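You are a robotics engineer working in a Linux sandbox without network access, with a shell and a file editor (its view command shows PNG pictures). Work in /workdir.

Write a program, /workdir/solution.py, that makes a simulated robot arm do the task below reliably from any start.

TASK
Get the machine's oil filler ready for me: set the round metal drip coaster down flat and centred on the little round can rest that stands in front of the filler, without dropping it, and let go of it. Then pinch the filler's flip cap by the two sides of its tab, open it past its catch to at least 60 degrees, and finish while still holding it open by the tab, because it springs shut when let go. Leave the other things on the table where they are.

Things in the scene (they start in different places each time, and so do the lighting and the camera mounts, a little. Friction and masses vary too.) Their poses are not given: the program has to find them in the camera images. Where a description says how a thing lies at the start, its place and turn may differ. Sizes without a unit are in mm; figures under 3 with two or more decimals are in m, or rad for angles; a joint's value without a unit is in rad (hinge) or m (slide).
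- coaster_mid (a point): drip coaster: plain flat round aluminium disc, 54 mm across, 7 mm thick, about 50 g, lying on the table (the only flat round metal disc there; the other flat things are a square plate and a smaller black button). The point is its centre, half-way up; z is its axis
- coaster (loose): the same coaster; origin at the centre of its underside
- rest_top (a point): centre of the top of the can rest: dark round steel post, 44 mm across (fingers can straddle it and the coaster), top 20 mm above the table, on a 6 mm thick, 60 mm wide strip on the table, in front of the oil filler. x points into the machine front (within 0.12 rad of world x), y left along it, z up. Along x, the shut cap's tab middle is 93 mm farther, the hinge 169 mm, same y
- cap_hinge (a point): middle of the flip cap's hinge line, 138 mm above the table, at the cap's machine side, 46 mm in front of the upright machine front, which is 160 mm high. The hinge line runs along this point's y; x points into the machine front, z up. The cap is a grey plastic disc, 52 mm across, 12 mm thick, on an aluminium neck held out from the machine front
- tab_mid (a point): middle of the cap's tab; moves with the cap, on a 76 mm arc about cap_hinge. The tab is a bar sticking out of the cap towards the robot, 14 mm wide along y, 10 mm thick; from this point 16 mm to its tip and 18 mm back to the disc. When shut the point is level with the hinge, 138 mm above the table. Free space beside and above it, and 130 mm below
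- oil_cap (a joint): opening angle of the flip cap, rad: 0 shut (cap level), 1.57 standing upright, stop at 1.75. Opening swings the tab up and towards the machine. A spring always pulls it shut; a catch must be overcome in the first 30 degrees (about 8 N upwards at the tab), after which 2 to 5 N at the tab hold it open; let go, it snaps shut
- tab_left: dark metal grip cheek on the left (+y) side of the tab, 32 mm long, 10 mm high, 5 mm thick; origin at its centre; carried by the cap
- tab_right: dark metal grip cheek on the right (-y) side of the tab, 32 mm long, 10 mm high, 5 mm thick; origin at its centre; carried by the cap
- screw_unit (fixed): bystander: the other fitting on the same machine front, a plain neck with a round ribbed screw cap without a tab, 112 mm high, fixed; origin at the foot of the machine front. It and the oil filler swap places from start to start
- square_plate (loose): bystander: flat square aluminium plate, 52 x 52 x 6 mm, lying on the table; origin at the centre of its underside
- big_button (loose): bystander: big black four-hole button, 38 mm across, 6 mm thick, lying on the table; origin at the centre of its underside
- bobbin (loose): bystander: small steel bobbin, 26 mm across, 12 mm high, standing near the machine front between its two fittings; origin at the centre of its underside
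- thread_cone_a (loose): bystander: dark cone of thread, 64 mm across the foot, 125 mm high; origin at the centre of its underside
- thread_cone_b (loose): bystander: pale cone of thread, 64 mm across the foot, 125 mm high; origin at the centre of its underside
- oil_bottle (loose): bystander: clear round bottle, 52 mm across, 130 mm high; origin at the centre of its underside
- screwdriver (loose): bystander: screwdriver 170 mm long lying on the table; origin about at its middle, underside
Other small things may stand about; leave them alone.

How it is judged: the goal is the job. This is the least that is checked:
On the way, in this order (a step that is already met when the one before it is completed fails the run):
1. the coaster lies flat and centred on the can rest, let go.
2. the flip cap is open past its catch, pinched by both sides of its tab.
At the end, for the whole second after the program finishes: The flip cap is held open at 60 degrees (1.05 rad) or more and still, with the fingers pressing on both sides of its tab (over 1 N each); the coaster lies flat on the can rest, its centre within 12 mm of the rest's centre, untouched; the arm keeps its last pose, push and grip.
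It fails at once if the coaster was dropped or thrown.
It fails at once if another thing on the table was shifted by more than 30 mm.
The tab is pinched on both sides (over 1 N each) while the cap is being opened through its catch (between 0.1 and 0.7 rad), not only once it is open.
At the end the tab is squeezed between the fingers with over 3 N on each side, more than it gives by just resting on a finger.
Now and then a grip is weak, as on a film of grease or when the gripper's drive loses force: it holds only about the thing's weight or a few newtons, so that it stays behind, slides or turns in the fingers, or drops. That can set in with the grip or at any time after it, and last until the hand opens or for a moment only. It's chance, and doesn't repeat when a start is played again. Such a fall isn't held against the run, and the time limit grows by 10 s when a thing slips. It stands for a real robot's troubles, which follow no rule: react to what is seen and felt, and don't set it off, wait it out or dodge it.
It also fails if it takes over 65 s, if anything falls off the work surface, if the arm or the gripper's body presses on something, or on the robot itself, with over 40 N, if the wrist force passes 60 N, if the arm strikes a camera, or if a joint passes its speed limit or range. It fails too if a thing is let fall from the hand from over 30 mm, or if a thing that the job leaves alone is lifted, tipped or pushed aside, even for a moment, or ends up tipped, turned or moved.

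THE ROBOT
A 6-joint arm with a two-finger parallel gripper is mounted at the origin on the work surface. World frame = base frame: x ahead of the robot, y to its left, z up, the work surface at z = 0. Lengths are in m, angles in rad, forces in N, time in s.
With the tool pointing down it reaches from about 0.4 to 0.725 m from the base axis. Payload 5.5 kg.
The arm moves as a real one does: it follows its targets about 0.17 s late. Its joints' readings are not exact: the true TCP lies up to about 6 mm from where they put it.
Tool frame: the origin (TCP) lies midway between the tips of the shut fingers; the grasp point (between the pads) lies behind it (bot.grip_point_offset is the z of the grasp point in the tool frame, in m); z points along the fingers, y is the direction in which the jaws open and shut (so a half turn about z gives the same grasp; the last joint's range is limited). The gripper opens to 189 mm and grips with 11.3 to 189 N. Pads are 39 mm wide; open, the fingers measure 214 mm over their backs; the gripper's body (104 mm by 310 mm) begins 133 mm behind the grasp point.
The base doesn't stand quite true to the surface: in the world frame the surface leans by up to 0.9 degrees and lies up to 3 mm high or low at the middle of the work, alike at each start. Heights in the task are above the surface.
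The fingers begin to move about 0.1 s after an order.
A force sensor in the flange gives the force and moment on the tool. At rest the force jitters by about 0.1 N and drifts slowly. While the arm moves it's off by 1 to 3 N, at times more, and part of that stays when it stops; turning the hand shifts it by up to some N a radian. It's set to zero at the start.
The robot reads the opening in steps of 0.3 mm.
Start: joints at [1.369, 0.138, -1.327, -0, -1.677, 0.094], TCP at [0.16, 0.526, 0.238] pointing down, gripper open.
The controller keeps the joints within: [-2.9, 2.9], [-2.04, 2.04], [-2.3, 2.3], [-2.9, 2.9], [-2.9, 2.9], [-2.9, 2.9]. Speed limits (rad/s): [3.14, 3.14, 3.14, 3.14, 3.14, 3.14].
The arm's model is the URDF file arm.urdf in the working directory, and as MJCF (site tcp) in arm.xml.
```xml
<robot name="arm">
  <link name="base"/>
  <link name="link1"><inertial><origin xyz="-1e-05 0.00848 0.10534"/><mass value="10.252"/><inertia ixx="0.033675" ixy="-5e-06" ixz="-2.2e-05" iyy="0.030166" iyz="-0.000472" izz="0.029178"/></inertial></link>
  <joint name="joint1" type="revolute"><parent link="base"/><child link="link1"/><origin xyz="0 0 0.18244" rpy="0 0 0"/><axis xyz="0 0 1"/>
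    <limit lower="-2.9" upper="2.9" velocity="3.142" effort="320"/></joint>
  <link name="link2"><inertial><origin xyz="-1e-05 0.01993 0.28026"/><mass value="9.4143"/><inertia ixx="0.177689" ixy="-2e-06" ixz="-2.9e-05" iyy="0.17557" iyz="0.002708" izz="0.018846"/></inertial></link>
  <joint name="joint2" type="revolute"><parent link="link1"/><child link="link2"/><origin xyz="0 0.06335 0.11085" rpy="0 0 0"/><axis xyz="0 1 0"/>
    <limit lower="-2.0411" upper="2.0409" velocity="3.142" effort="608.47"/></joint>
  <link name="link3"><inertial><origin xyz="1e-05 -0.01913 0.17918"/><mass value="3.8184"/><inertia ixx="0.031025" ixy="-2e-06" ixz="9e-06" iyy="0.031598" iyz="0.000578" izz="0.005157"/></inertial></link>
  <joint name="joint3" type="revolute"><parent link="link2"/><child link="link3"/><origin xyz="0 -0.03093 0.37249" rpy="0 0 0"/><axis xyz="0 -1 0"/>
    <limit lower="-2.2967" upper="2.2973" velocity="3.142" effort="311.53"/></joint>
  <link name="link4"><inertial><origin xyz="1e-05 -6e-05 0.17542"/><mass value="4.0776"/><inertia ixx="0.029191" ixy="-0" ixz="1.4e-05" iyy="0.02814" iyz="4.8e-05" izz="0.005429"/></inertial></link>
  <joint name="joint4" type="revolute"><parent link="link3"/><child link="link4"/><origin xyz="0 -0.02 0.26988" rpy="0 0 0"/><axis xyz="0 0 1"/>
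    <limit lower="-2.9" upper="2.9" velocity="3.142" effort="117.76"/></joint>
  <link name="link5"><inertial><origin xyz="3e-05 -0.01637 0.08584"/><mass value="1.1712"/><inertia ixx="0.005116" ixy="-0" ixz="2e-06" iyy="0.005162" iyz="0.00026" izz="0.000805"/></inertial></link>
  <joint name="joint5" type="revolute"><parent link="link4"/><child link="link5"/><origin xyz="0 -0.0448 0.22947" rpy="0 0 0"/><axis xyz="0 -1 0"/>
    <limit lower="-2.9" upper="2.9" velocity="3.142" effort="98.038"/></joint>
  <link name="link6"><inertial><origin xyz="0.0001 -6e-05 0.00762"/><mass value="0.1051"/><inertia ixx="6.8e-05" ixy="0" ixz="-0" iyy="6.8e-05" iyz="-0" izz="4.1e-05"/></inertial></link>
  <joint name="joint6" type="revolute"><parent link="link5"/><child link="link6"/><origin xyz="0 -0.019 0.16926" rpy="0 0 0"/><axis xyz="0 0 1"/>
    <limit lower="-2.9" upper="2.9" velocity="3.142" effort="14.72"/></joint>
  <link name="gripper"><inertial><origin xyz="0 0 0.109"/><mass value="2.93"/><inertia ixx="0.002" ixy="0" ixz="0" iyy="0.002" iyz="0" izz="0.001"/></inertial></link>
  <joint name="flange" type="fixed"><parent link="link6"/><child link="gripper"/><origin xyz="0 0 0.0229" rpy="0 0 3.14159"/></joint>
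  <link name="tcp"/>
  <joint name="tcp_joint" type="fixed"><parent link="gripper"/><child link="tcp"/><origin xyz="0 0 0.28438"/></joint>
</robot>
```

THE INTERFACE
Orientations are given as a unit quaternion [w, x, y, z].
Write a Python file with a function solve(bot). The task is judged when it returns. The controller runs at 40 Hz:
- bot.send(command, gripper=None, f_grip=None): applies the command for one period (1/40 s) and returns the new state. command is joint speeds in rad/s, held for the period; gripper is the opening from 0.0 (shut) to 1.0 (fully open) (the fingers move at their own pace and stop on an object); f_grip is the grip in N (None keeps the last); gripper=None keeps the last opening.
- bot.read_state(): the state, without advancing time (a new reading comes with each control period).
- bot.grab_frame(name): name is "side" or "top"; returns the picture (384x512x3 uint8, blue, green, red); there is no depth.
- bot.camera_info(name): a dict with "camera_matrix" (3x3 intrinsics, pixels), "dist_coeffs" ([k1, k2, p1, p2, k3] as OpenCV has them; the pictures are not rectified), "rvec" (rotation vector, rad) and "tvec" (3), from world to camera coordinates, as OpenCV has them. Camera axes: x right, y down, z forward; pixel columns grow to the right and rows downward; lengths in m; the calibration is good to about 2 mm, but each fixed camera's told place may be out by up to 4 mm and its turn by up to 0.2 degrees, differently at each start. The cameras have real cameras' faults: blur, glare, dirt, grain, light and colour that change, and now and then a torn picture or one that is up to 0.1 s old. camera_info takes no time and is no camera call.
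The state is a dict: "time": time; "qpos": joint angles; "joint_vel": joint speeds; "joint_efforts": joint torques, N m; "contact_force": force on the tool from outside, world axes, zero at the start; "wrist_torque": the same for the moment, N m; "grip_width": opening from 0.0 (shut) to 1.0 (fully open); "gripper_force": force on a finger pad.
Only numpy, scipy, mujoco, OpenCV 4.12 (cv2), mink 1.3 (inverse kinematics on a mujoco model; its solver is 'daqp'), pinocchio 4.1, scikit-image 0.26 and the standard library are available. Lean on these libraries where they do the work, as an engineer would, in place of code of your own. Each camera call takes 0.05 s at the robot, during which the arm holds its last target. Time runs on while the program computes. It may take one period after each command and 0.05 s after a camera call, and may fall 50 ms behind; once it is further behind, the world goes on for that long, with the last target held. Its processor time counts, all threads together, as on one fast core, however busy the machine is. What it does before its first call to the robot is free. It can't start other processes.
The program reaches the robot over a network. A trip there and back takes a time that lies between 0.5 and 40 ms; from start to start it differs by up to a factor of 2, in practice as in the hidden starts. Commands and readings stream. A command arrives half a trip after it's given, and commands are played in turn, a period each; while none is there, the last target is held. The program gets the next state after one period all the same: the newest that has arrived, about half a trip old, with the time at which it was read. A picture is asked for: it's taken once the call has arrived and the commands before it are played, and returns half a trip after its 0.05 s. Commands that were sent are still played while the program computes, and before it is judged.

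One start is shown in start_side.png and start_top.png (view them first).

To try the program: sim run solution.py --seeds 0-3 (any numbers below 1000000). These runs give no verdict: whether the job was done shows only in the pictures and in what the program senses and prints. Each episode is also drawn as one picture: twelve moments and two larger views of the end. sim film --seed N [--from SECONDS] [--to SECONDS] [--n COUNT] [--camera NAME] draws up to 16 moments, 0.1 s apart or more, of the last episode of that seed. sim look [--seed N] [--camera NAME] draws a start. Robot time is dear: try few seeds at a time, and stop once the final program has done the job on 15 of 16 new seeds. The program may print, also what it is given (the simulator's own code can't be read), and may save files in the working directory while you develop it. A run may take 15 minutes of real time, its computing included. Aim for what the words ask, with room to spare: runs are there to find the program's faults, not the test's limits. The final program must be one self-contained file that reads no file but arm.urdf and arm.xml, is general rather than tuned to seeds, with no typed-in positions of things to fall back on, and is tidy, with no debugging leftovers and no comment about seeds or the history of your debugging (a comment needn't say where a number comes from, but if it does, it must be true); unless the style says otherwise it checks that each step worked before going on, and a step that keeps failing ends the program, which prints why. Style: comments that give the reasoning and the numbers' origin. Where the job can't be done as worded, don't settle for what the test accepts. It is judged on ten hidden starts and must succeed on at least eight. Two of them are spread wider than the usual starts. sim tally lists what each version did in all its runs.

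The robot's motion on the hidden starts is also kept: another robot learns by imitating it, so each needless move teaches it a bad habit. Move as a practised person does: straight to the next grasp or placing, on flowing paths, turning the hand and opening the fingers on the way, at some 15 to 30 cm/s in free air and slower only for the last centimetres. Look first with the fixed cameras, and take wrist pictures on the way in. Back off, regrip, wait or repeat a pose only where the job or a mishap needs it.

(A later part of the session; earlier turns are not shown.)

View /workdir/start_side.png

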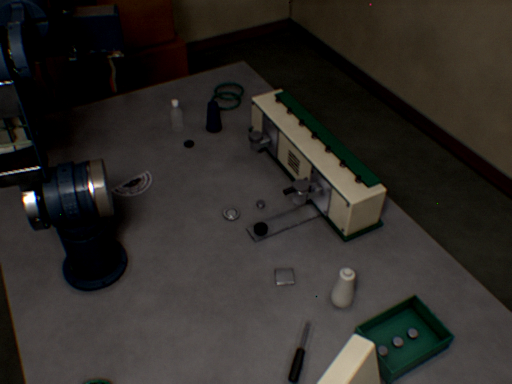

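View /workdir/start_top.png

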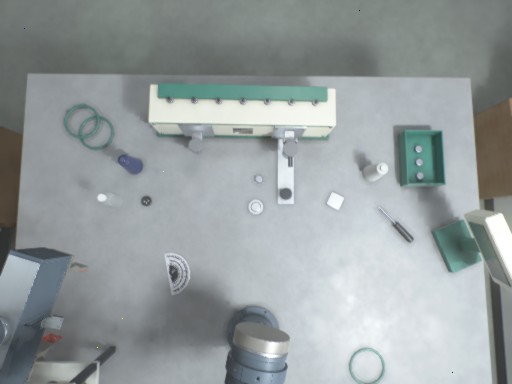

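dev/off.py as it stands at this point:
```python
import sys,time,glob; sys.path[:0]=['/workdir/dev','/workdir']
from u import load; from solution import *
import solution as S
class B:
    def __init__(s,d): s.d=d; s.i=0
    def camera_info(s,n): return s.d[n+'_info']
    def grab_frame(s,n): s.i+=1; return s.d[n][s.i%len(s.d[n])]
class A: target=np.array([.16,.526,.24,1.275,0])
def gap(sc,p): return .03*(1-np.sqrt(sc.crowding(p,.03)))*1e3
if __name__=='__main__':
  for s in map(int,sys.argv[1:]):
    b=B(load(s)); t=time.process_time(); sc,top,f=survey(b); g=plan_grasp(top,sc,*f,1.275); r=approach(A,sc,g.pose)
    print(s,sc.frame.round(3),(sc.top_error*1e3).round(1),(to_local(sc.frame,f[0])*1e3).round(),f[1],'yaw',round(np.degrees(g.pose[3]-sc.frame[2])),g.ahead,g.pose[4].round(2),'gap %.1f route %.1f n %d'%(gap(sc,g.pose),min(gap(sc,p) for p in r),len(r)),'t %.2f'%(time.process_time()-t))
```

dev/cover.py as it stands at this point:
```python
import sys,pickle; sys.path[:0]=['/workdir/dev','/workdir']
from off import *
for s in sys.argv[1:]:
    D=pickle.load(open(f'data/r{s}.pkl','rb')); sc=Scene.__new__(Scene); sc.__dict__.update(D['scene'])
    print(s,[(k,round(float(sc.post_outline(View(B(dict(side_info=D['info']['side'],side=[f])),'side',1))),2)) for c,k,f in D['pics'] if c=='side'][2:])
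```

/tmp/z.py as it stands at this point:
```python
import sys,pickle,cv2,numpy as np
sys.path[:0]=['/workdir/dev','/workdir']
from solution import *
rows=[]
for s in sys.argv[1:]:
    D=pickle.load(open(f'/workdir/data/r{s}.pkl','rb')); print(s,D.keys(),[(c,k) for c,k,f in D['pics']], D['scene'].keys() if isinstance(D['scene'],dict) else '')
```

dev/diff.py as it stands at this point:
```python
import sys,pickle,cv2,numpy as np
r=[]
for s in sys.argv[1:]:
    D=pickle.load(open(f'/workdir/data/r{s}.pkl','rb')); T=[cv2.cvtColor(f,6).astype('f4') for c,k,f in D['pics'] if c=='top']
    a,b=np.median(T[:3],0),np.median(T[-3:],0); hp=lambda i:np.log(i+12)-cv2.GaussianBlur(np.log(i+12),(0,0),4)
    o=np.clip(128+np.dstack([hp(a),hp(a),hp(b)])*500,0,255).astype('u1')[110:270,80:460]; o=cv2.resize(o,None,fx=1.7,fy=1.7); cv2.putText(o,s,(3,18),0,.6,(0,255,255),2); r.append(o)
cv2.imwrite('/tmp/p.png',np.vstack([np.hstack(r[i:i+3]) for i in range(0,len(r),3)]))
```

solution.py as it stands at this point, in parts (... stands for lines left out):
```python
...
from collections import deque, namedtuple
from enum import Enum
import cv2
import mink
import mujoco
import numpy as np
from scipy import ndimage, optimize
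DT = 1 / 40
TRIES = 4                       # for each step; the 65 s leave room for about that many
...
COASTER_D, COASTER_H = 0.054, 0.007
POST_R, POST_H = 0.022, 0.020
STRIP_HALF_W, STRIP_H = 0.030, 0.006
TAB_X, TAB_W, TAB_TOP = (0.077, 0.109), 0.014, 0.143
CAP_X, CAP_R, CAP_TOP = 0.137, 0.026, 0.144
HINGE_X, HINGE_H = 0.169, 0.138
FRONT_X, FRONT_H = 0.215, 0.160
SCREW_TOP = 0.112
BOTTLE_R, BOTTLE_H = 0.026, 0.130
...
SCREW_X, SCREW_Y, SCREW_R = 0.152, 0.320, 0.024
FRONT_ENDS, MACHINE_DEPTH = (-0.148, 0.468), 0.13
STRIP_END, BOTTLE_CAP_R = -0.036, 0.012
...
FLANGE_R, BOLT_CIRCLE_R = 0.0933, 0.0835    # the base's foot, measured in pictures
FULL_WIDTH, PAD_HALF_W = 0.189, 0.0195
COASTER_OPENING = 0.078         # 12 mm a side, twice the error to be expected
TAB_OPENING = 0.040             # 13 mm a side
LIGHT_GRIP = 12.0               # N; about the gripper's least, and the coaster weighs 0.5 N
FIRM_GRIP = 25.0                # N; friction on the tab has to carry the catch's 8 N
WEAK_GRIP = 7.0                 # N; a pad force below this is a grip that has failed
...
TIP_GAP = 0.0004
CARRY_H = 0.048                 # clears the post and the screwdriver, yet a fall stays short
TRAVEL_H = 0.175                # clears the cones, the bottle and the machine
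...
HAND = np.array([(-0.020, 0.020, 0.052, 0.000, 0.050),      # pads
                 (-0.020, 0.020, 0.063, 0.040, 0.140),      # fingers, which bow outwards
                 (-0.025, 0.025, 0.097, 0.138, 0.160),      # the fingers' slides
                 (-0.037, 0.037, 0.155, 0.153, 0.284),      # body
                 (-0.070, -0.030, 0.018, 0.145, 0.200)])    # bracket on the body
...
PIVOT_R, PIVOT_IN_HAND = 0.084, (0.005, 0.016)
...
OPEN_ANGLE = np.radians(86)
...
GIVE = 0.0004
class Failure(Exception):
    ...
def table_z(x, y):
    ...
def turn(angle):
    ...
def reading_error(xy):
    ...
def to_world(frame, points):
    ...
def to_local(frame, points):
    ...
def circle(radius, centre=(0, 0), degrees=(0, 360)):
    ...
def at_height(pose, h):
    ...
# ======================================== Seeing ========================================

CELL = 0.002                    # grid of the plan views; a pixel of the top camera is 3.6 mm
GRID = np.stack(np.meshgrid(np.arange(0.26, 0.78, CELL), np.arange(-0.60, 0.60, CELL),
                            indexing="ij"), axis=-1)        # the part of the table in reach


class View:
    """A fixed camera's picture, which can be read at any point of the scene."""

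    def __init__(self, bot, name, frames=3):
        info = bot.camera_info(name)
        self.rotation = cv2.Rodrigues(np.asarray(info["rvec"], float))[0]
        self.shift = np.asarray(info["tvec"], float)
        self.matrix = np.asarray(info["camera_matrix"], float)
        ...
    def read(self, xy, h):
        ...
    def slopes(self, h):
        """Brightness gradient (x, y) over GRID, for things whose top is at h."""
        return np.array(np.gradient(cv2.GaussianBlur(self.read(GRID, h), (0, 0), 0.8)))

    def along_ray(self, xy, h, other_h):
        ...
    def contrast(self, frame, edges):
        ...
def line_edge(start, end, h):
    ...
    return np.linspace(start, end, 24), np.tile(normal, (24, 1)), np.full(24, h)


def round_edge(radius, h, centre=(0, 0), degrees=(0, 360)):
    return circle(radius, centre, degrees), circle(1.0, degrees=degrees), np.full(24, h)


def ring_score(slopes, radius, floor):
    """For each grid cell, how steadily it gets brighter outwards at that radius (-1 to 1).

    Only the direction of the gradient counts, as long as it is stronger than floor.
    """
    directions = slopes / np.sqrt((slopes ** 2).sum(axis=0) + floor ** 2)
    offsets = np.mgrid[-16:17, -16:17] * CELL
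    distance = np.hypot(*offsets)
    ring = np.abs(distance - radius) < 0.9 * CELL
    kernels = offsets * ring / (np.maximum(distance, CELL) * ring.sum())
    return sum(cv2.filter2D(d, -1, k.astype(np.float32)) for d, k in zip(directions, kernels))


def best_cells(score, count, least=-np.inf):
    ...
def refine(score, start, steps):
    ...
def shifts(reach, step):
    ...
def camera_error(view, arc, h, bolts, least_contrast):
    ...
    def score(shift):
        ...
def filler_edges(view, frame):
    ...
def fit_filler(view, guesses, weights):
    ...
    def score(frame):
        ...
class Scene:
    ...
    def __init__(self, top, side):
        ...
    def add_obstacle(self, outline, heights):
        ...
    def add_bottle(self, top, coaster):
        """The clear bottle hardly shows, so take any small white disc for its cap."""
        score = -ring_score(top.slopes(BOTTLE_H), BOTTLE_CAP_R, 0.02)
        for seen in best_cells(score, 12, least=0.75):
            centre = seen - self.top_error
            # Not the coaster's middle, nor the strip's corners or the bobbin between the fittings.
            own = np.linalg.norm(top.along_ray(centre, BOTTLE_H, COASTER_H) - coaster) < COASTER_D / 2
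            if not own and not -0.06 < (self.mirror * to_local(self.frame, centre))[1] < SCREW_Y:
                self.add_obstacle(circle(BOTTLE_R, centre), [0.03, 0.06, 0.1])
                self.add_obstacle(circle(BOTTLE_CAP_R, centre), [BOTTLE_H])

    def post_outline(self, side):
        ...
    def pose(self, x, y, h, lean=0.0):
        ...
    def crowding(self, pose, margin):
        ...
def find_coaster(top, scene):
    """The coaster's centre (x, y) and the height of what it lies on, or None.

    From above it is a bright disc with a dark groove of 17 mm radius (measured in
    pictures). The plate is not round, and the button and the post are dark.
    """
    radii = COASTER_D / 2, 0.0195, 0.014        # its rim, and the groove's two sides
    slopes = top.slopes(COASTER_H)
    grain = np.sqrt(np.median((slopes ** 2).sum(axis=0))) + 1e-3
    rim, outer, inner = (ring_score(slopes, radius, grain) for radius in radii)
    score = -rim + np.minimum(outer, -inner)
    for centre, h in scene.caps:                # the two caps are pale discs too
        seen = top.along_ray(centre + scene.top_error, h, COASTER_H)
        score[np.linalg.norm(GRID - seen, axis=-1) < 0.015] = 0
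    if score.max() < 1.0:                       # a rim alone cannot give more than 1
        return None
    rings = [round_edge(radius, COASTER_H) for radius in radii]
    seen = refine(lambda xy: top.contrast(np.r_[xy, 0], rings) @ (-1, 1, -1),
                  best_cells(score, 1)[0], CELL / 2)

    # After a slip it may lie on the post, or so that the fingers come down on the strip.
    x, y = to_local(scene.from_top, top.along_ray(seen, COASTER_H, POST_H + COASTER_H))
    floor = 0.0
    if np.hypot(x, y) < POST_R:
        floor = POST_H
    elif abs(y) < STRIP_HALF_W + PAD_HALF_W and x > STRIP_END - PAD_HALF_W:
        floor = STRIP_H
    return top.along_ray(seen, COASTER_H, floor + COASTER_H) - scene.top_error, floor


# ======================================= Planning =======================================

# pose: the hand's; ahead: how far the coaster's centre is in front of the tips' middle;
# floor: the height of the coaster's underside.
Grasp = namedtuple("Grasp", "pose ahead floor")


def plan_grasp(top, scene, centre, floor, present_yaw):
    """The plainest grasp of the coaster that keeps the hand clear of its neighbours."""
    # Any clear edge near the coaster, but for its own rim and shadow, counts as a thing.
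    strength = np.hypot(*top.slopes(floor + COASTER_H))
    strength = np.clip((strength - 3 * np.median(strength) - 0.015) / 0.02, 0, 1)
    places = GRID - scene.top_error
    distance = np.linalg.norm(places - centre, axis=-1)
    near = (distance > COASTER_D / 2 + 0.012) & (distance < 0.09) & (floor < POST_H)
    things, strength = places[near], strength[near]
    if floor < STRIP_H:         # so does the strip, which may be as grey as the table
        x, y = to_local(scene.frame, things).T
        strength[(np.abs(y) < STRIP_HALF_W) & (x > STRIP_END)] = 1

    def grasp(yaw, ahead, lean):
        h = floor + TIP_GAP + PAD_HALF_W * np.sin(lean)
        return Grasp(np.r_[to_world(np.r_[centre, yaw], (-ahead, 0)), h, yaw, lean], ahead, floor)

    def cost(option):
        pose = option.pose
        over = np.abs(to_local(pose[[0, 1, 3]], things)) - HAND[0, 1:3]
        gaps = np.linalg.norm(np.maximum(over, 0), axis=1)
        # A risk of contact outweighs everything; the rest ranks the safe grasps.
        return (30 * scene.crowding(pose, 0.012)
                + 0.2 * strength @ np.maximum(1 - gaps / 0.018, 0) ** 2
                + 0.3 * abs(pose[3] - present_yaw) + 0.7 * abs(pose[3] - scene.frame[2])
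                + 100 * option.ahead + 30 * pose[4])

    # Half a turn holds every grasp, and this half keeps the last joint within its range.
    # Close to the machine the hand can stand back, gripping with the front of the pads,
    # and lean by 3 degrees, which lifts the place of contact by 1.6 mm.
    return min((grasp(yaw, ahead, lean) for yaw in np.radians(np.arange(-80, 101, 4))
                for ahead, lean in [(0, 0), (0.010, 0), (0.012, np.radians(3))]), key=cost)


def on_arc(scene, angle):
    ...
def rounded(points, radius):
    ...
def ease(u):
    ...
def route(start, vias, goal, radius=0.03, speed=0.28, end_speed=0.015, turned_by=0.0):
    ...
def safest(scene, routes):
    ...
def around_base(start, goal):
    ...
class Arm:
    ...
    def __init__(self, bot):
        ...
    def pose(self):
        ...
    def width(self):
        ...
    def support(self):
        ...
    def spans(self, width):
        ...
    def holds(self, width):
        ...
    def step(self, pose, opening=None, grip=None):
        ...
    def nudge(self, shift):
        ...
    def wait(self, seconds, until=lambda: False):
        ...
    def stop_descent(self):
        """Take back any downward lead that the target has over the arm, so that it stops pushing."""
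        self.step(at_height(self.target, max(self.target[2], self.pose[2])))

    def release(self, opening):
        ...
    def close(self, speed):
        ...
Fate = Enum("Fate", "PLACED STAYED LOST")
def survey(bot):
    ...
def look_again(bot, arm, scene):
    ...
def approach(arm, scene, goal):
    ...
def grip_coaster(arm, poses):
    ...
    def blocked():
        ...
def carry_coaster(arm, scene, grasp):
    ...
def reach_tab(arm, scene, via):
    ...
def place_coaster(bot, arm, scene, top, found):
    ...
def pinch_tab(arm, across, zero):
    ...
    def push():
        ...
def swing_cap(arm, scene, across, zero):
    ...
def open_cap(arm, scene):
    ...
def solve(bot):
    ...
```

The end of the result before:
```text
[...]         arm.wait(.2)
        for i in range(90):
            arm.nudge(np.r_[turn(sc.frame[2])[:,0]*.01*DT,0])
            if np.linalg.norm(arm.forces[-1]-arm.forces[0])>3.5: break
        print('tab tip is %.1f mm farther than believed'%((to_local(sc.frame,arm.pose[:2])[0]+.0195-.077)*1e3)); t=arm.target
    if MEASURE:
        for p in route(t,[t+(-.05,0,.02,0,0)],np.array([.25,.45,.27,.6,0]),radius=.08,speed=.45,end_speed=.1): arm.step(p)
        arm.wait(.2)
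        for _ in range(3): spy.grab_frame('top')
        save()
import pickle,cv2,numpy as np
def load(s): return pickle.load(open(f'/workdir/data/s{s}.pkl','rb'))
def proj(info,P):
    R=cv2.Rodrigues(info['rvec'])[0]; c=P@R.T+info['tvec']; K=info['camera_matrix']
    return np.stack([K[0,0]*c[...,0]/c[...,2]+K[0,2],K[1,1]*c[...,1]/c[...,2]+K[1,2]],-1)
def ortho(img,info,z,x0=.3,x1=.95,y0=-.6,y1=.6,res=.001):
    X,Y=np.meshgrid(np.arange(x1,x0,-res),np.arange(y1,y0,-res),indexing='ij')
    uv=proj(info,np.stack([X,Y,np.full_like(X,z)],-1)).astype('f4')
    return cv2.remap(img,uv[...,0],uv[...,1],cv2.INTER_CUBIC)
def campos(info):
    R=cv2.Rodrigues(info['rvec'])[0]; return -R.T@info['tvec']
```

```bash
cd /workdir && cat > dev/zoom.py <<'E'
import sys,pickle,cv2,numpy as np
sys.path[:0]=['/workdir/dev','/workdir']
from solution import *
class B:
    def __init__(s,D,top): s.D=D; s.fr={'top':top,'side':[f for c,k,f in D['pics'] if c=='side'][:3]}; s.i=0
    def camera_info(s,n): return s.D['info'][n]
    def grab_frame(s,n): s.i+=1; return s.fr[n][s.i%3]
rows=[]
for s in sys.argv[1:]:
    D=pickle.load(open(f'/workdir/data/r{s}.pkl','rb')); T=[f for c,k,f in D['pics'] if c=='top']
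    sc,top,f=survey(B(D,T[:3])); after=View(B(D,T[-3:]),'top'); g=plan_grasp(top,sc,*f,1.275)
    res=.0005; ax=np.arange(-.15,.15,res); XY=np.dstack(np.meshgrid(-ax,-ax,indexing='ij'))+f[0]+sc.top_error
    ims=[v.read(XY,.007) for v in (top,after)]; ims=[i-np.median(i) for i in ims]
    o=[cv2.cvtColor(np.clip(128+i*130,0,255).astype('u1'),8) for i in ims]+[cv2.cvtColor(np.clip(128+(ims[1]-ims[0])*300,0,255).astype('u1'),8)]
    px=lambda p:np.int32(((f[0]-p+.15)/res)[:,::-1])
    for sg in 1,-1:
        cv2.polylines(o[0],[px(to_world(g.pose[[0,1,3]],np.array([(-.02,.039),(.02,.039),(.02,.052),(-.02,.052)])*(1,sg)))],True,(0,0,255))
    P=np.array([l['target'] for l in D['log'][:D['n']]]); P=P[P[:,2]<.035]; cv2.polylines(o[0],[px(P[:,:2])],False,(0,255,0))
    cv2.putText(o[0],s,(3,18),0,.6,(0,255,255),2); rows.append(np.hstack(o)); print(s,np.degrees(g.pose[3]),g.ahead)
cv2.imwrite('/tmp/p.png',np.vstack(rows))
E
python dev/zoom.py 119 159 181
```

View /tmp/p.png

```text
119 76.0 0
159 36.0 0
181 -16.0 0
```

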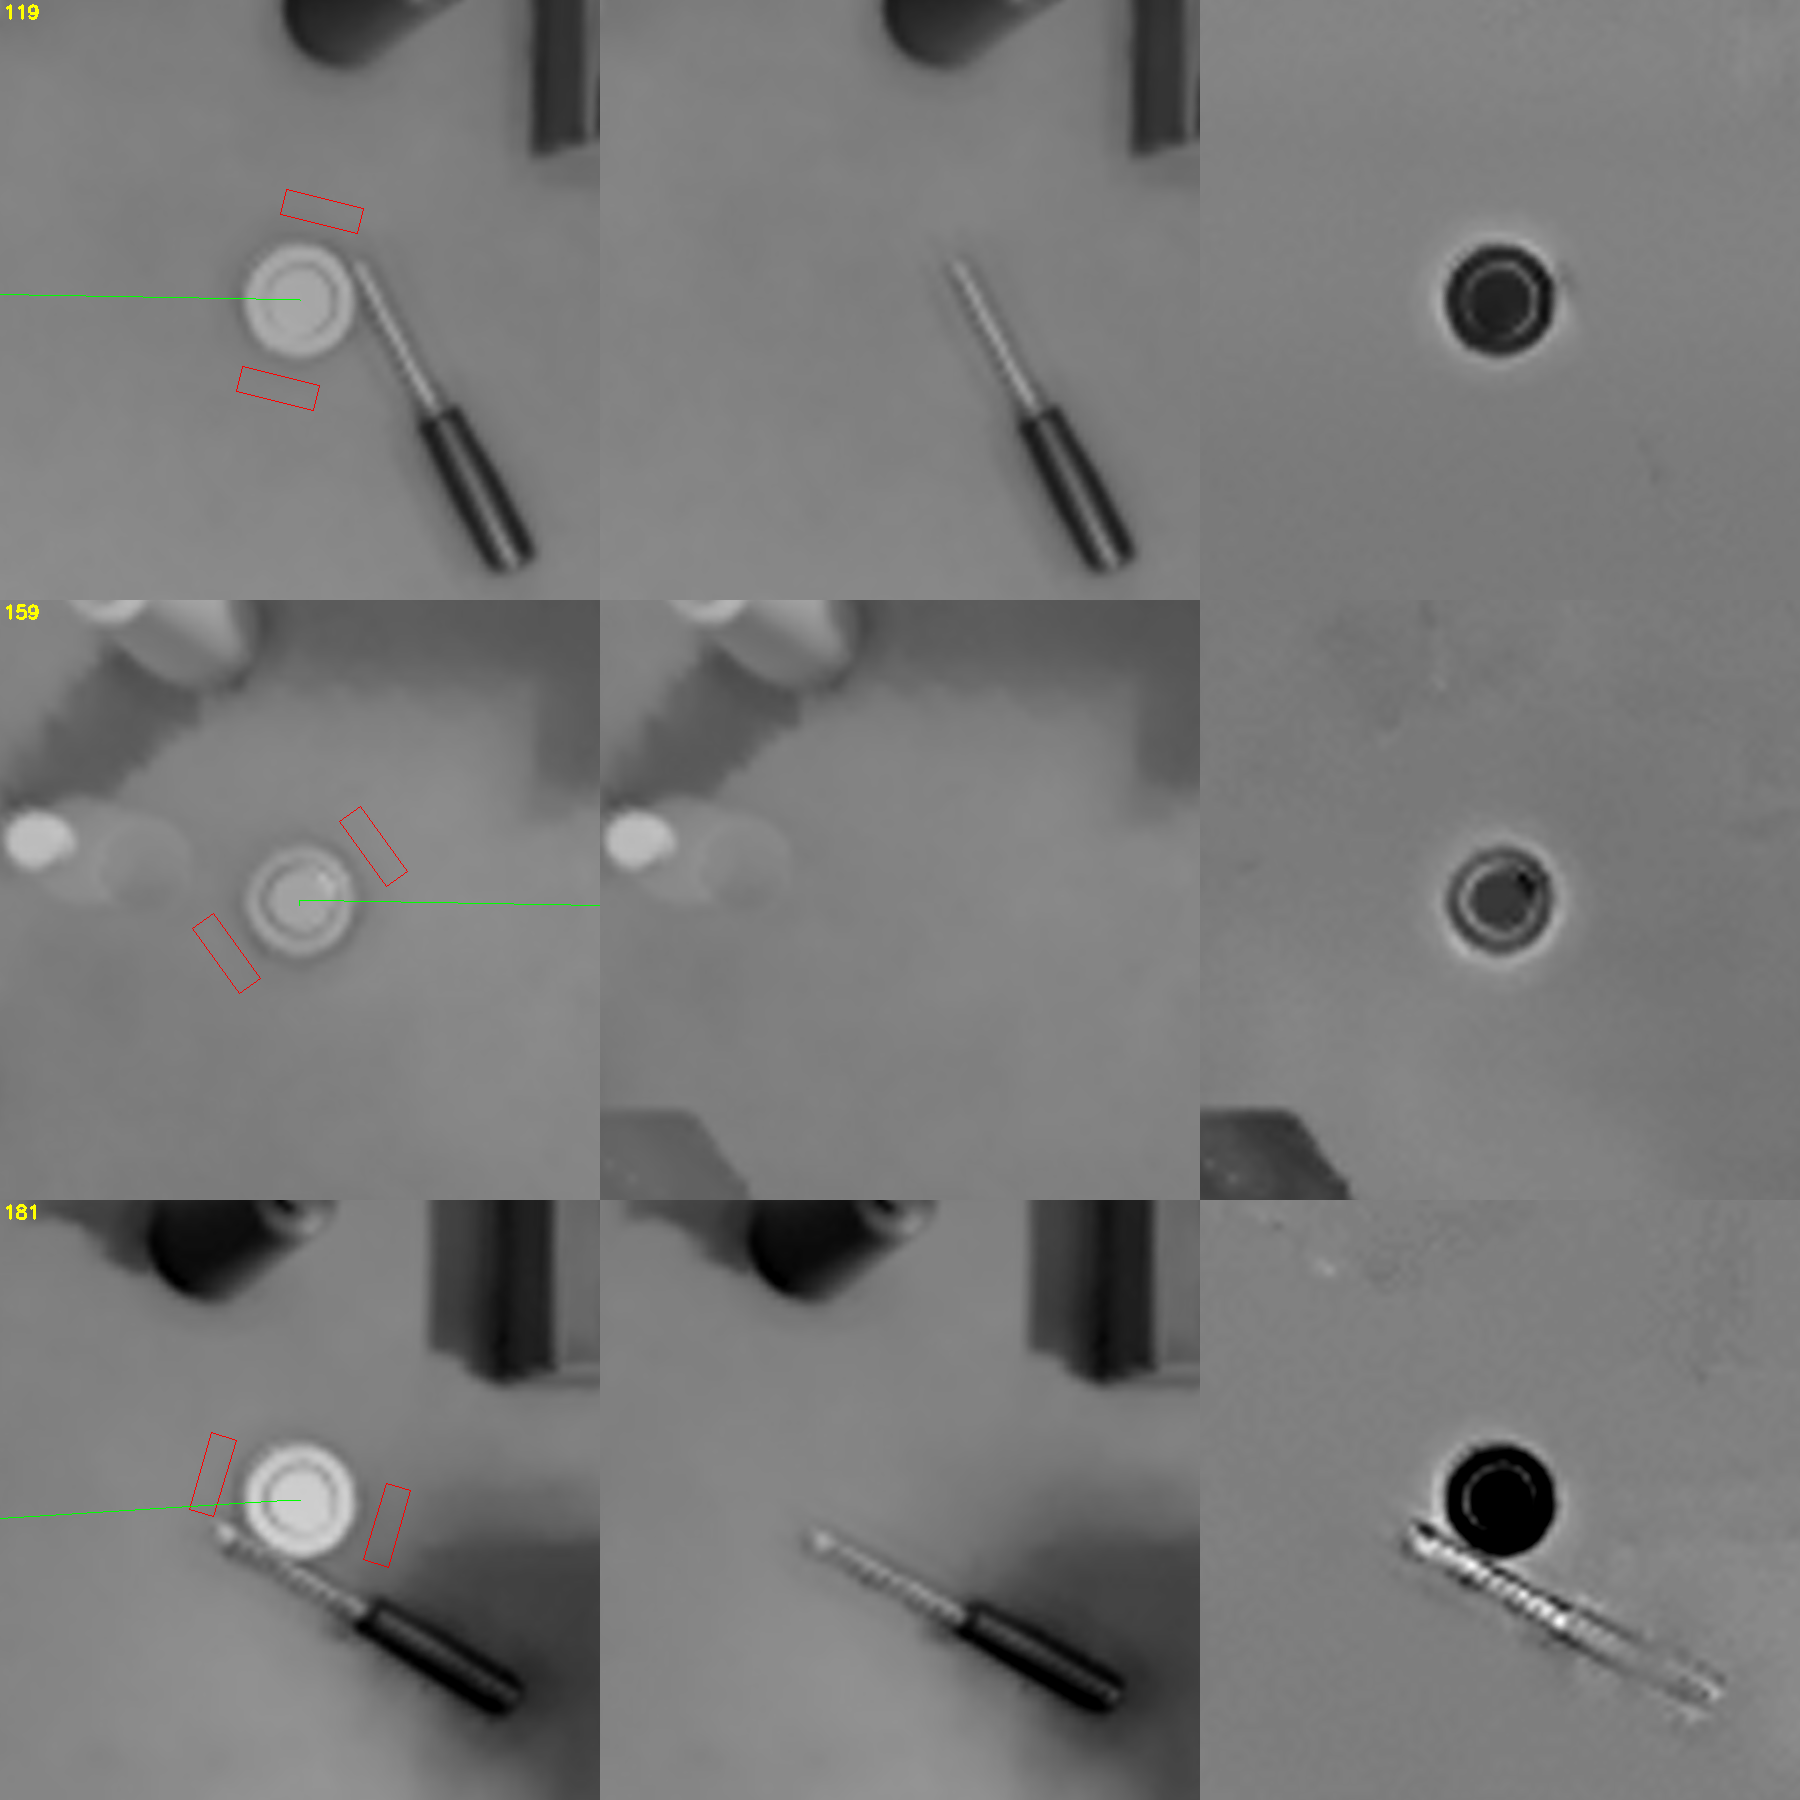

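```bash
cd /workdir && cat dev/stress2.py; head -30 dev/stress.py; ls data/look | head -4; ls data/look | wc -l
```

```text
import sys,glob; sys.path[:0]=['/workdir/dev','/workdir']
from off import *
I=[load(s) for s in range(24)]; info=dict(I[0]['top_info'],rvec=np.mean([i['top_info']['rvec'] for i in I],0),tvec=np.mean([i['top_info']['tvec'] for i in I],0))
out=[]
for fn in sorted(glob.glob('/workdir/data/look/t*.png')):
    s=int(fn[-7:-4]); b=B(dict(top_info=info,top=[cv2.imread(fn)],side_info=I[0]['side_info'],side=[np.full((384,512,3),90,'u1')]))
    try: sc,top,f=survey(b)
    except Failure as e: print(s,e); continue
    g=plan_grasp(top,sc,*f,1.275); c=f[0]+sc.top_error
    k=np.arange(.12,-.12,-.001); G=np.stack(np.meshgrid(k,k,indexing='ij'),-1)+c; im=top.read(G,.007)
    p=cv2.cvtColor(np.clip(128+(im-np.median(im))*400,0,255).astype('u1'),cv2.COLOR_GRAY2BGR)
    for a,bb in [(.02,.052),(.02,.063)]: cv2.polylines(p,[np.round(120-(to_world(g.pose[[0,1,3]],[(a,bb),(a,-bb),(-a,-bb),(-a,bb)])-f[0])[:,::-1]*1e3).astype('i4')],True,(0,0,255),1,16)
    cv2.putText(p,'%d %d %.0f'%(s,np.degrees(g.pose[3]-sc.frame[2]),f[1]*1e3),(3,15),0,.55,(0,255,255),2)
    d=np.linalg.norm(G-c,axis=-1); out.append((f[0][1],np.std(cv2.Laplacian(cv2.GaussianBlur(im,(0,0),3),-1)[(d>.042)&(d<.07)]),abs(g.pose[3]-sc.frame[2]),p))
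T=[o[3] for o in sorted(out,key=lambda o:-o[0])[:16]]+[o[3] for o in sorted(out,key=lambda o:-o[1])[:16]]+[o[3] for o in sorted(out,key=lambda o:-o[2])[:16]]
cv2.imwrite('/tmp/o.png',np.vstack([np.hstack(T[i:i+8]) for i in range(0,48,8)])); print(len(out),np.sort(np.degrees([o[2] for o in out])).round()[::6])
import sys,glob; sys.path[:0]=['/workdir/dev','/workdir']
from u import load; from solution import *
I=[load(s)['top_info'] for s in range(24)]; info=dict(I[0],rvec=np.mean([i['rvec'] for i in I],0),tvec=np.mean([i['tvec'] for i in I],0))
class B:
    def __init__(s,f): s.f=f
    def camera_info(s,n): return info
    def grab_frame(s,n): return s.f
R=[]
for fn in sorted(glob.glob('/workdir/data/look/t*.png')):
    top=View(B(cv2.imread(fn)),'top',1)
    discs=best_cells(ring_score(top.slopes(POST_H),POST_R,.03),4); res=[fit_filler(top,[np.r_[d,y] for y in np.arange(-.24,.25,.015)],[2,1,1,1,1]) for d in discs]
    o=np.argsort([-r[1] for r in res]); f,c=res[o[0]]
    sl=top.slopes(COASTER_H); gr=np.sqrt(np.median((sl**2).sum(0)))+1e-3
    sc=sum(w*ring_score(sl,r,gr) for r,w in ((.027,-1),(.0195,.5),(.014,-.5))); pk=np.sort(sc[sc==cv2.dilate(sc,np.ones((15,15),'u1'))])[::-1]; p=best_cells(sc,1)[0]
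    l,r=top.contrast(f,[line_edge((FRONT_X,.2),(FRONT_X,.44),FRONT_H),line_edge((FRONT_X,-.44),(FRONT_X,-.2),FRONT_H)])
    R.append([int(fn[-7:-4]),*f,o[0],c,res[o[1]][1],pk[0],pk[1],*p,*to_local(f,p),max(l,r),min(l,r)])
R=np.array(R); np.set_printoptions(precision=3,suppress=True,linewidth=200)
print('seed x y yaw rank c c2 coaster second cx cy lx ly side other'); print(R.min(0)); print(R.max(0))
for k,sg in [(5,1),(7,1),(8,-1),(11,-1),(13,1)]: print(k); print(R[np.argsort(sg*R[:,k])[:5]])
np.save('/workdir/data/stress.npy',R)
t100.png
t101.png
t102.png
t103.png
120
```

```bash
cd /workdir && cat > dev/clut.py <<'E'
import sys,glob,pickle,os; sys.path[:0]=['/workdir/dev','/workdir']
from off import *
def cases():
    if os.path.exists('/tmp/cases.pkl'): return pickle.load(open('/tmp/cases.pkl','rb'))
    I=[load(s) for s in range(24)]; info=dict(I[0]['top_info'],rvec=np.mean([i['top_info']['rvec'] for i in I],0),tvec=np.mean([i['top_info']['tvec'] for i in I],0))
    out={}
    for fn in sorted(glob.glob('/workdir/data/look/t*.png')):
        s=int(fn[-7:-4]); b=B(dict(top_info=info,top=[cv2.imread(fn)],side_info=I[0]['side_info'],side=[np.full((384,512,3),90,'u1')]))
        out[s]=survey(b)
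    for fn in glob.glob('/workdir/data/s[0-9]*.pkl'):
        s=int(os.path.basename(fn)[1:-4]); out[s]=survey(B(load(s)))
    for s in 119,159,181:
        D=pickle.load(open(f'/workdir/data/r{s}.pkl','rb')); out[s]=survey(B(dict(top_info=D['info']['top'],side_info=D['info']['side'],top=[f for c,k,f in D['pics'] if c=='top'][:3],side=[f for c,k,f in D['pics'] if c=='side'][:3])))
    pickle.dump(out,open('/tmp/cases.pkl','wb')); return out
if __name__=='__main__':
  out=[]
  for s,(sc,top,f) in cases().items():
    seen=f[0]+sc.top_error; h=f[1]+COASTER_H
    k=np.arange(.09,-.09,-CELL); G=np.stack(np.meshgrid(k,k,indexing='ij'),-1)+seen; d=np.linalg.norm(G-seen,axis=-1)
    radii=np.arange(0,.13,.001); usual=np.median(top.read(np.array([circle(r,seen) for r in radii]),h),axis=1)
    im=top.read(G,h); rest=im-np.interp(d,radii,usual)
    st=np.hypot(*np.gradient(cv2.GaussianBlur(rest,(0,0),.8))); st=np.clip((st-3*np.median(np.hypot(*top.slopes(h)))-.015)/.02,0,1)*(d>.030)
    p=cv2.cvtColor(np.clip(128+(im-np.median(im))*250,0,255).astype('u1'),8); p[...,2]=np.maximum(p[...,2],st*255); p[...,0]=p[...,0]*(1-st*.7); p=cv2.resize(p,None,fx=2.2,fy=2.2)
    cv2.putText(p,str(s),(3,15),0,.55,(0,255,255),2); out.append((st[d<.039].sum(),p))
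  out.sort(key=lambda o:-o[0]); print(np.round([o[0] for o in out])); T=[o[1] for o in out[:48]]
  cv2.imwrite('/tmp/o.png',np.vstack([np.hstack(T[i:i+8]) for i in range(0,48,8)]))
E
python dev/clut.py
```

View /tmp/o.png

```text
[159. 110.  74.  74.  68.  54.  50.  49.  46.  36.  32.  28.  27.  23.
  23.  21.  21.  20.  20.  19.  18.  18.  17.  15.  15.  15.  13.  12.
  12.  12.  11.  10.  10.   9.   7.   7.   7.   7.   6.   6.   6.   6.
   5.   5.   5.   5.   5.   5.   4.   4.   4.   4.   4.   4.   3.   3.
   3.   3.   3.   3.   3.   3.   3.   3.   2.   2.   2.   2.   2.   2.
   2.   1.   1.   1.   1.   1.   1.   1.   1.   1.   1.   1.   1.   1.
   1.   1.   1.   1.   1.   1.   1.   0.   0.   0.   0.   0.   0.   0.
   0.   0.   0.   0.   0.   0.   0.   0.   0.   0.   0.   0.   0.   0.
   0.   0.   0.   0.   0.   0.   0.   0.   0.   0.   0.   0.   0.   0.
   0.   0.   0.   0.   0.   0.   0.   0.   0.   0.   0.   0.   0.   0.
   0.   0.   0.   0.]
```

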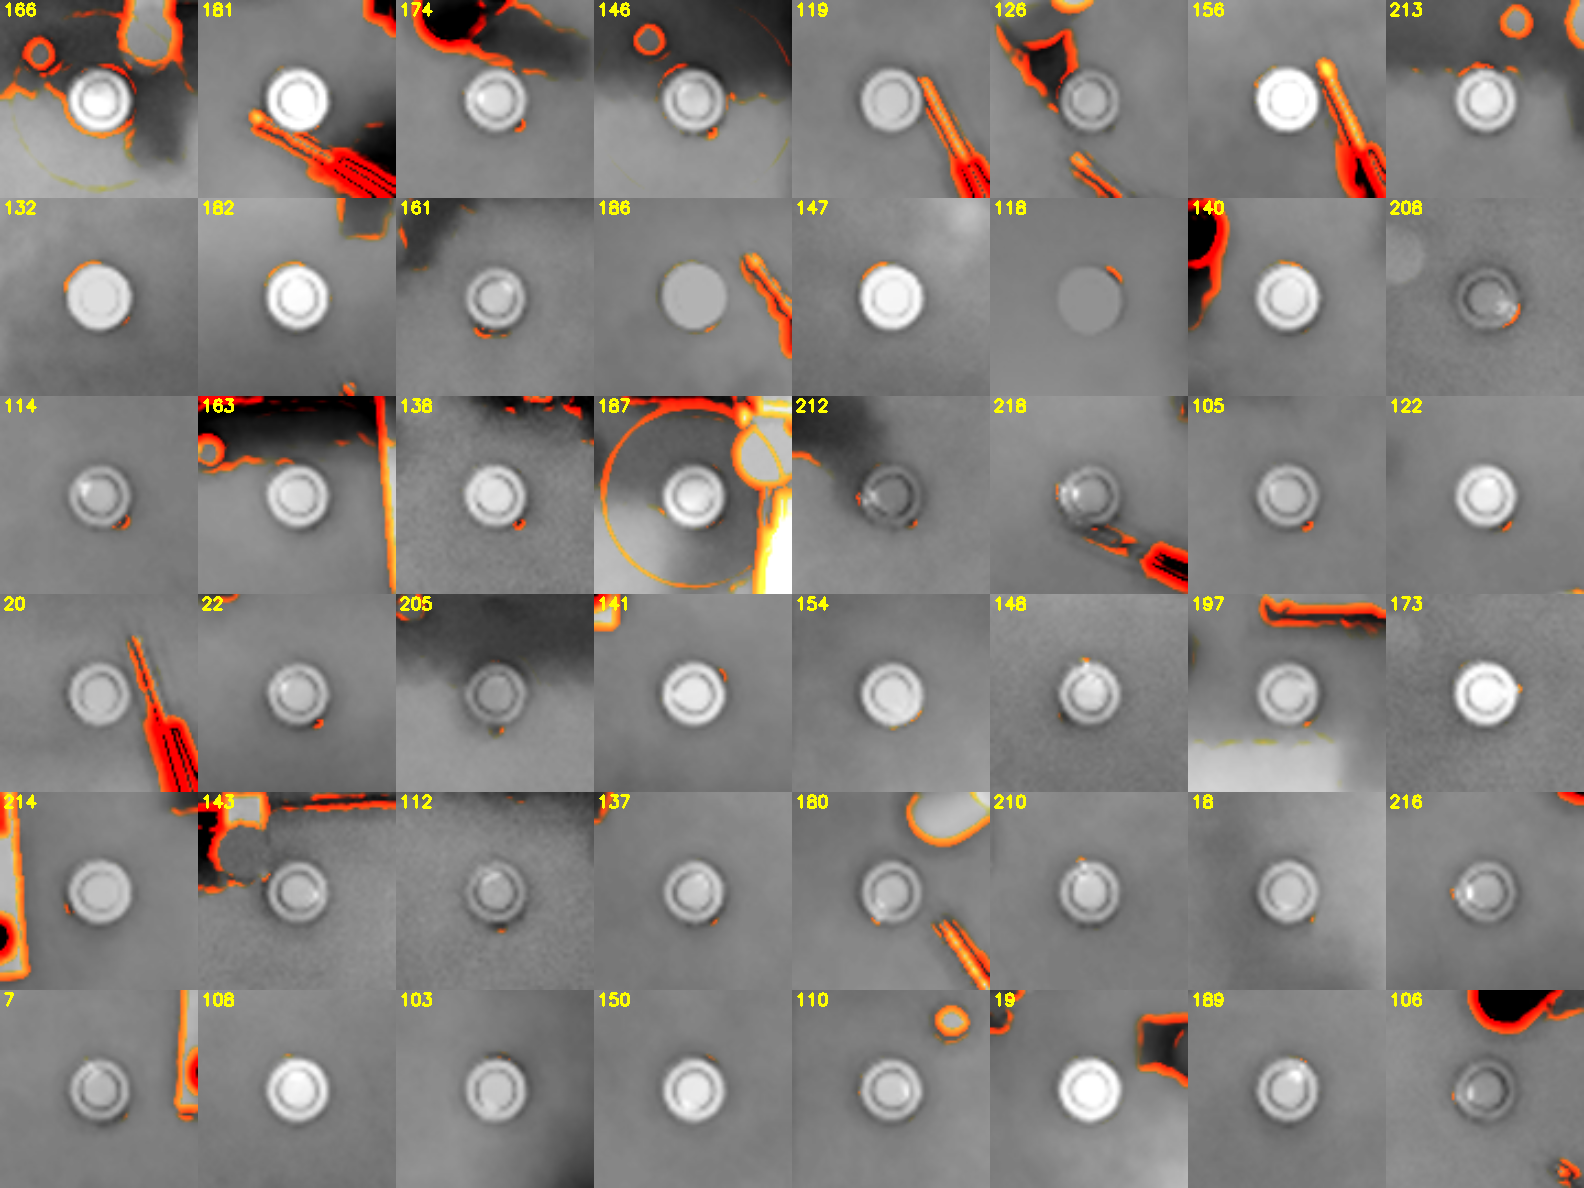

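```bash
cd /workdir && cp solution.py /tmp/old_solution.py && python - <<'E'
s=open('solution.py').read()
old=s[s.index('    # Any clear edge near the coaster, but for'):s.index('    def grasp(yaw, ahead, lean):')]
s=s.replace(old,'    things, strength = find_clutter(top, scene, centre, floor)\n\n')
s=s.replace('''    return top.along_ray(seen, COASTER_H, floor + COASTER_H) - scene.top_error, floor

''','''    return top.along_ray(seen, COASTER_H, floor + COASTER_H) - scene.top_error, floor


def find_clutter(top, scene, centre, floor):
    """Places (x, y) around the coaster, and how surely (0 to 1) something else lies there."""
    h, seen = floor + COASTER_H, centre + scene.top_error
    distance = np.linalg.norm(GRID - seen, axis=-1)
    # The screwdriver may lie all but against the coaster, within the blur of its rim. The
    # rim looks the same all round, so taking away the usual brightness at each radius
    # leaves only the other things.
    radii = np.arange(0, 0.040, 0.001)
    usual = np.median(top.read(np.array([circle(r, seen) for r in radii]), h), axis=1)
    strength = np.hypot(*gradient(top.read(GRID, h) - np.interp(distance, radii, usual)))
    # An edge counts once it stands well out of the picture's grain. One that stays close to
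    # the rim is only a glint or the coaster's shadow.
    strength = np.clip((strength - 3 * np.median(strength) - 0.015) / 0.02, 0, 1)
    beside = distance > COASTER_D / 2 + 0.003
    edges = (strength > 0) & beside
    strength *= ndimage.binary_propagation(edges & (distance > radii[-1]), mask=edges)

    near = beside & (distance < 0.09) & (floor < POST_H)
    places, strength = GRID[near] - scene.top_error, strength[near]
    if floor < STRIP_H:         # the strip is in the way too, and may be as grey as the table
        x, y = to_local(scene.frame, places).T
        strength[(np.abs(y) < STRIP_HALF_W) & (x > STRIP_END)] = 1
    return places, strength

''')
s=s.replace('''        return np.array(np.gradient(cv2.GaussianBlur(self.read(GRID, h), (0, 0), 0.8)))
''','''        return gradient(self.read(GRID, h))
''')
s=s.replace('''class View:
''','''def gradient(plan):
    return np.array(np.gradient(cv2.GaussianBlur(plan, (0, 0), 0.8)))


class View:
''')
s=s.replace("+ 100 * option.ahead + 30","+ 100 * abs(option.ahead) + 30")
s=s.replace('''    # Close to the machine the hand can stand back, gripping with the front of the pads,
    # and lean by 3 degrees, which lifts the place of contact by 1.6 mm.
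    return min((grasp(yaw, ahead, lean) for yaw in np.radians(np.arange(-80, 101, 4))
                for ahead, lean in [(0, 0), (0.010, 0), (0.012, np.radians(3))]), key=cost)
''','''    # Next to something the hand can stand off, gripping with one end of the pads. Close to
    # the machine it can also lean by 3 degrees, which lifts the place of contact by 1.6 mm.
    stances = (0, 0), (0.010, 0), (-0.010, 0), (0.012, np.radians(3))
    return min((grasp(yaw, *stance) for yaw in np.radians(np.arange(-80, 101, 4))
                for stance in stances), key=cost)
''')
s=s.replace('''            own = np.linalg.norm(top.along_ray(centre, BOTTLE_H, COASTER_H) - coaster) < COASTER_D / 2
            if not own and not -0.06 < (self.mirror * to_local(self.frame, centre))[1] < SCREW_Y:
''','''            to_coaster = np.linalg.norm(top.along_ray(centre, BOTTLE_H, COASTER_H) - coaster)
            y = (self.mirror * to_local(self.frame, centre))[1]
            if to_coaster > COASTER_D / 2 and not -0.06 < y < SCREW_Y:
''')
s=s.replace('"""Take back any downward lead that the target has over the arm, so that it stops pushing."""','"""Take back the target\'s downward lead over the arm, so that it stops pushing."""')
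s=s.replace("def ring_score(slopes, radius, floor):","def ring_score(slopes, radius, grain):").replace("as long as it is stronger than floor.","as long as it is stronger than grain.").replace("+ floor ** 2)","+ grain ** 2)")
open('solution.py','w').write(s)
E
awk 'length>100' solution.py
cat > dev/cmp.py <<'E'
import sys,time; sys.path[:0]=['/workdir/dev','/workdir','/tmp']
from clut import *; import old_solution as O
out=[];ts=[]
for s,(sc,top,f) in cases().items():
    t=time.process_time(); g=plan_grasp(top,sc,*f,1.275); ts.append(time.process_time()-t); o=O.plan_grasp(top,sc,*f,1.275); c=f[0]+sc.top_error
    if np.allclose(g.pose,o.pose) and s not in(181,119,156,218,20): continue
    k=np.arange(.1,-.1,-.0007); G=np.stack(np.meshgrid(k,k,indexing='ij'),-1)+c; im=top.read(G,.007)
    p=cv2.cvtColor(np.clip(128+(im-np.median(im))*300,0,255).astype('u1'),8)
    for q,col in (o,(255,150,0)),(g,(0,0,255)):
        a,bb=.02,.052; cv2.polylines(p,[np.round((.1-(to_world(q.pose[[0,1,3]],[(a,bb),(a,-bb),(-a,-bb),(-a,bb)])-f[0])[:,::-1])/.0007).astype('i4')],True,col,1,16)
    cv2.putText(p,'%d %d %.0f gap %.0f'%(s,np.degrees(g.pose[3]-sc.frame[2]),g.ahead*1e3,gap(sc,g.pose)),(3,15),0,.55,(0,255,255),2); out.append(p)
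print(len(out),max(ts)); out+=[out[0]*0]*(-len(out)%6)
cv2.imwrite('/tmp/o.png',np.vstack([np.hstack(out[i:i+6]) for i in range(0,len(out),6)]))
E
python dev/cmp.py
```

View /tmp/o.png

```text
13 0.16392549700000014
```

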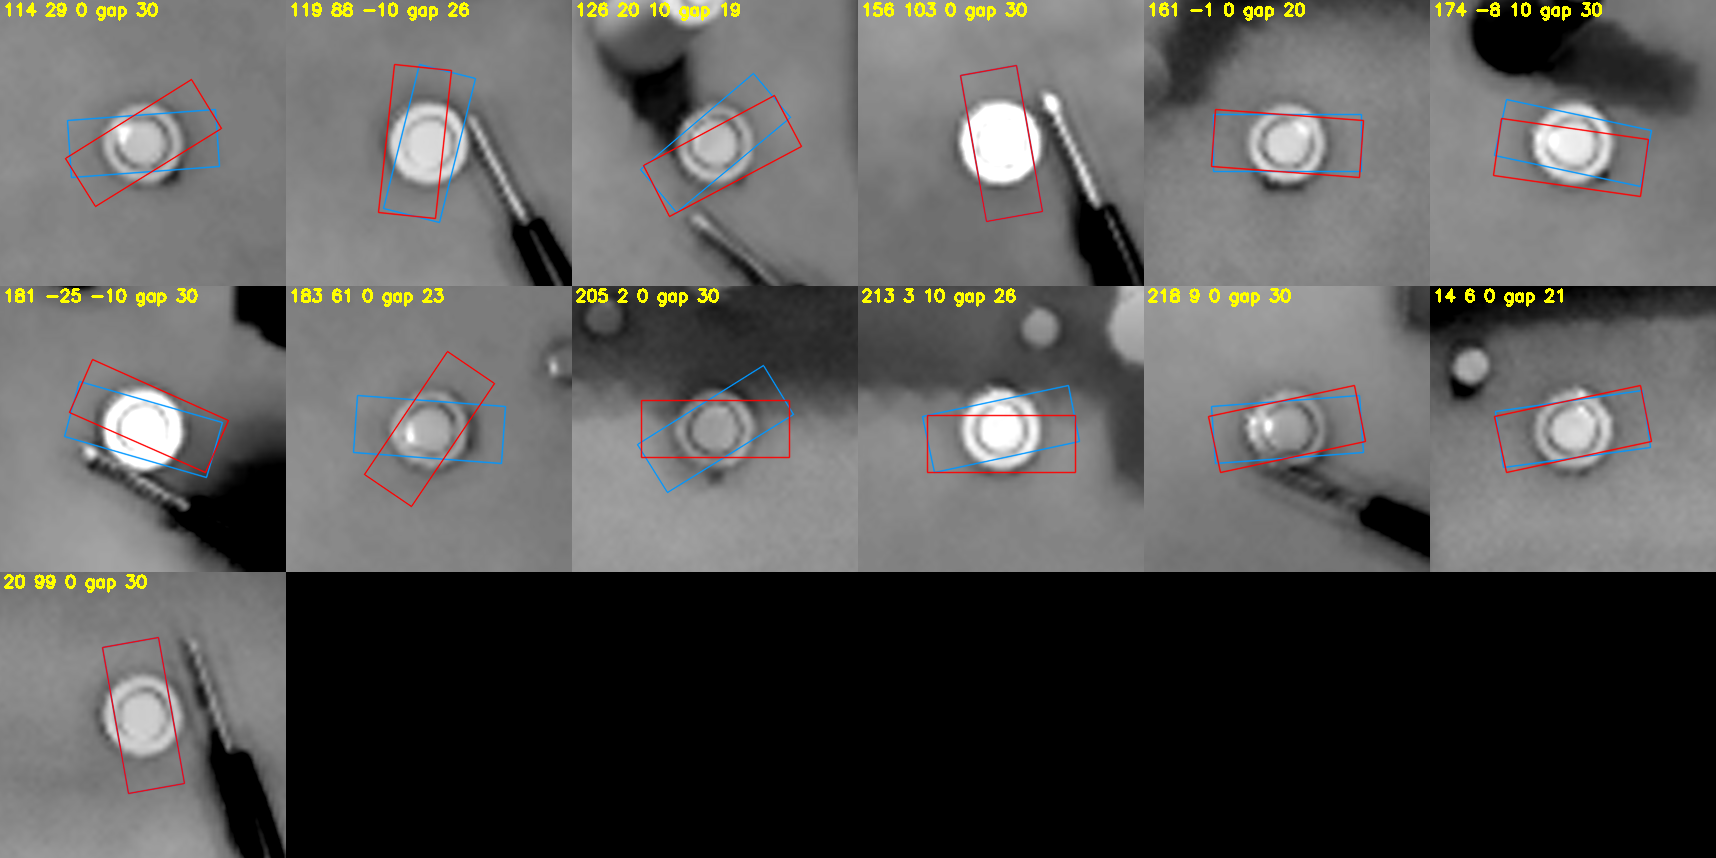

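```bash
cd /workdir && python - <<'E'
s=open('solution.py').read()
old=s[s.index('    strength = np.hypot(*gradient(top.read(GRID, h) - np.interp'):s.index('    near = beside & ')]
s=s.replace(old,'''    others = top.read(GRID, h) - np.interp(distance, radii, usual)
    strength = np.hypot(*gradient(others))
    strength = np.clip((strength - 3 * np.median(strength) - 0.015) / 0.02, 0, 1)
    # Farther out, any edge well above the grain counts. Next to the rim, where shadows and
    # glints abound, only something narrow and bright that leads outwards does: the shaft.
    outside, beside = distance > radii[-1], distance > COASTER_D / 2 + 0.003
    shaft = ndimage.binary_dilation(ndimage.white_tophat(others, 7) > 0.08, iterations=2)
    strength *= ndimage.binary_propagation(outside, mask=shaft & beside & (strength > 0))

''')
open('solution.py','w').write(s)
E
python dev/cmp.py
```

View /tmp/o.png

```text
7 0.16558082100000027
```

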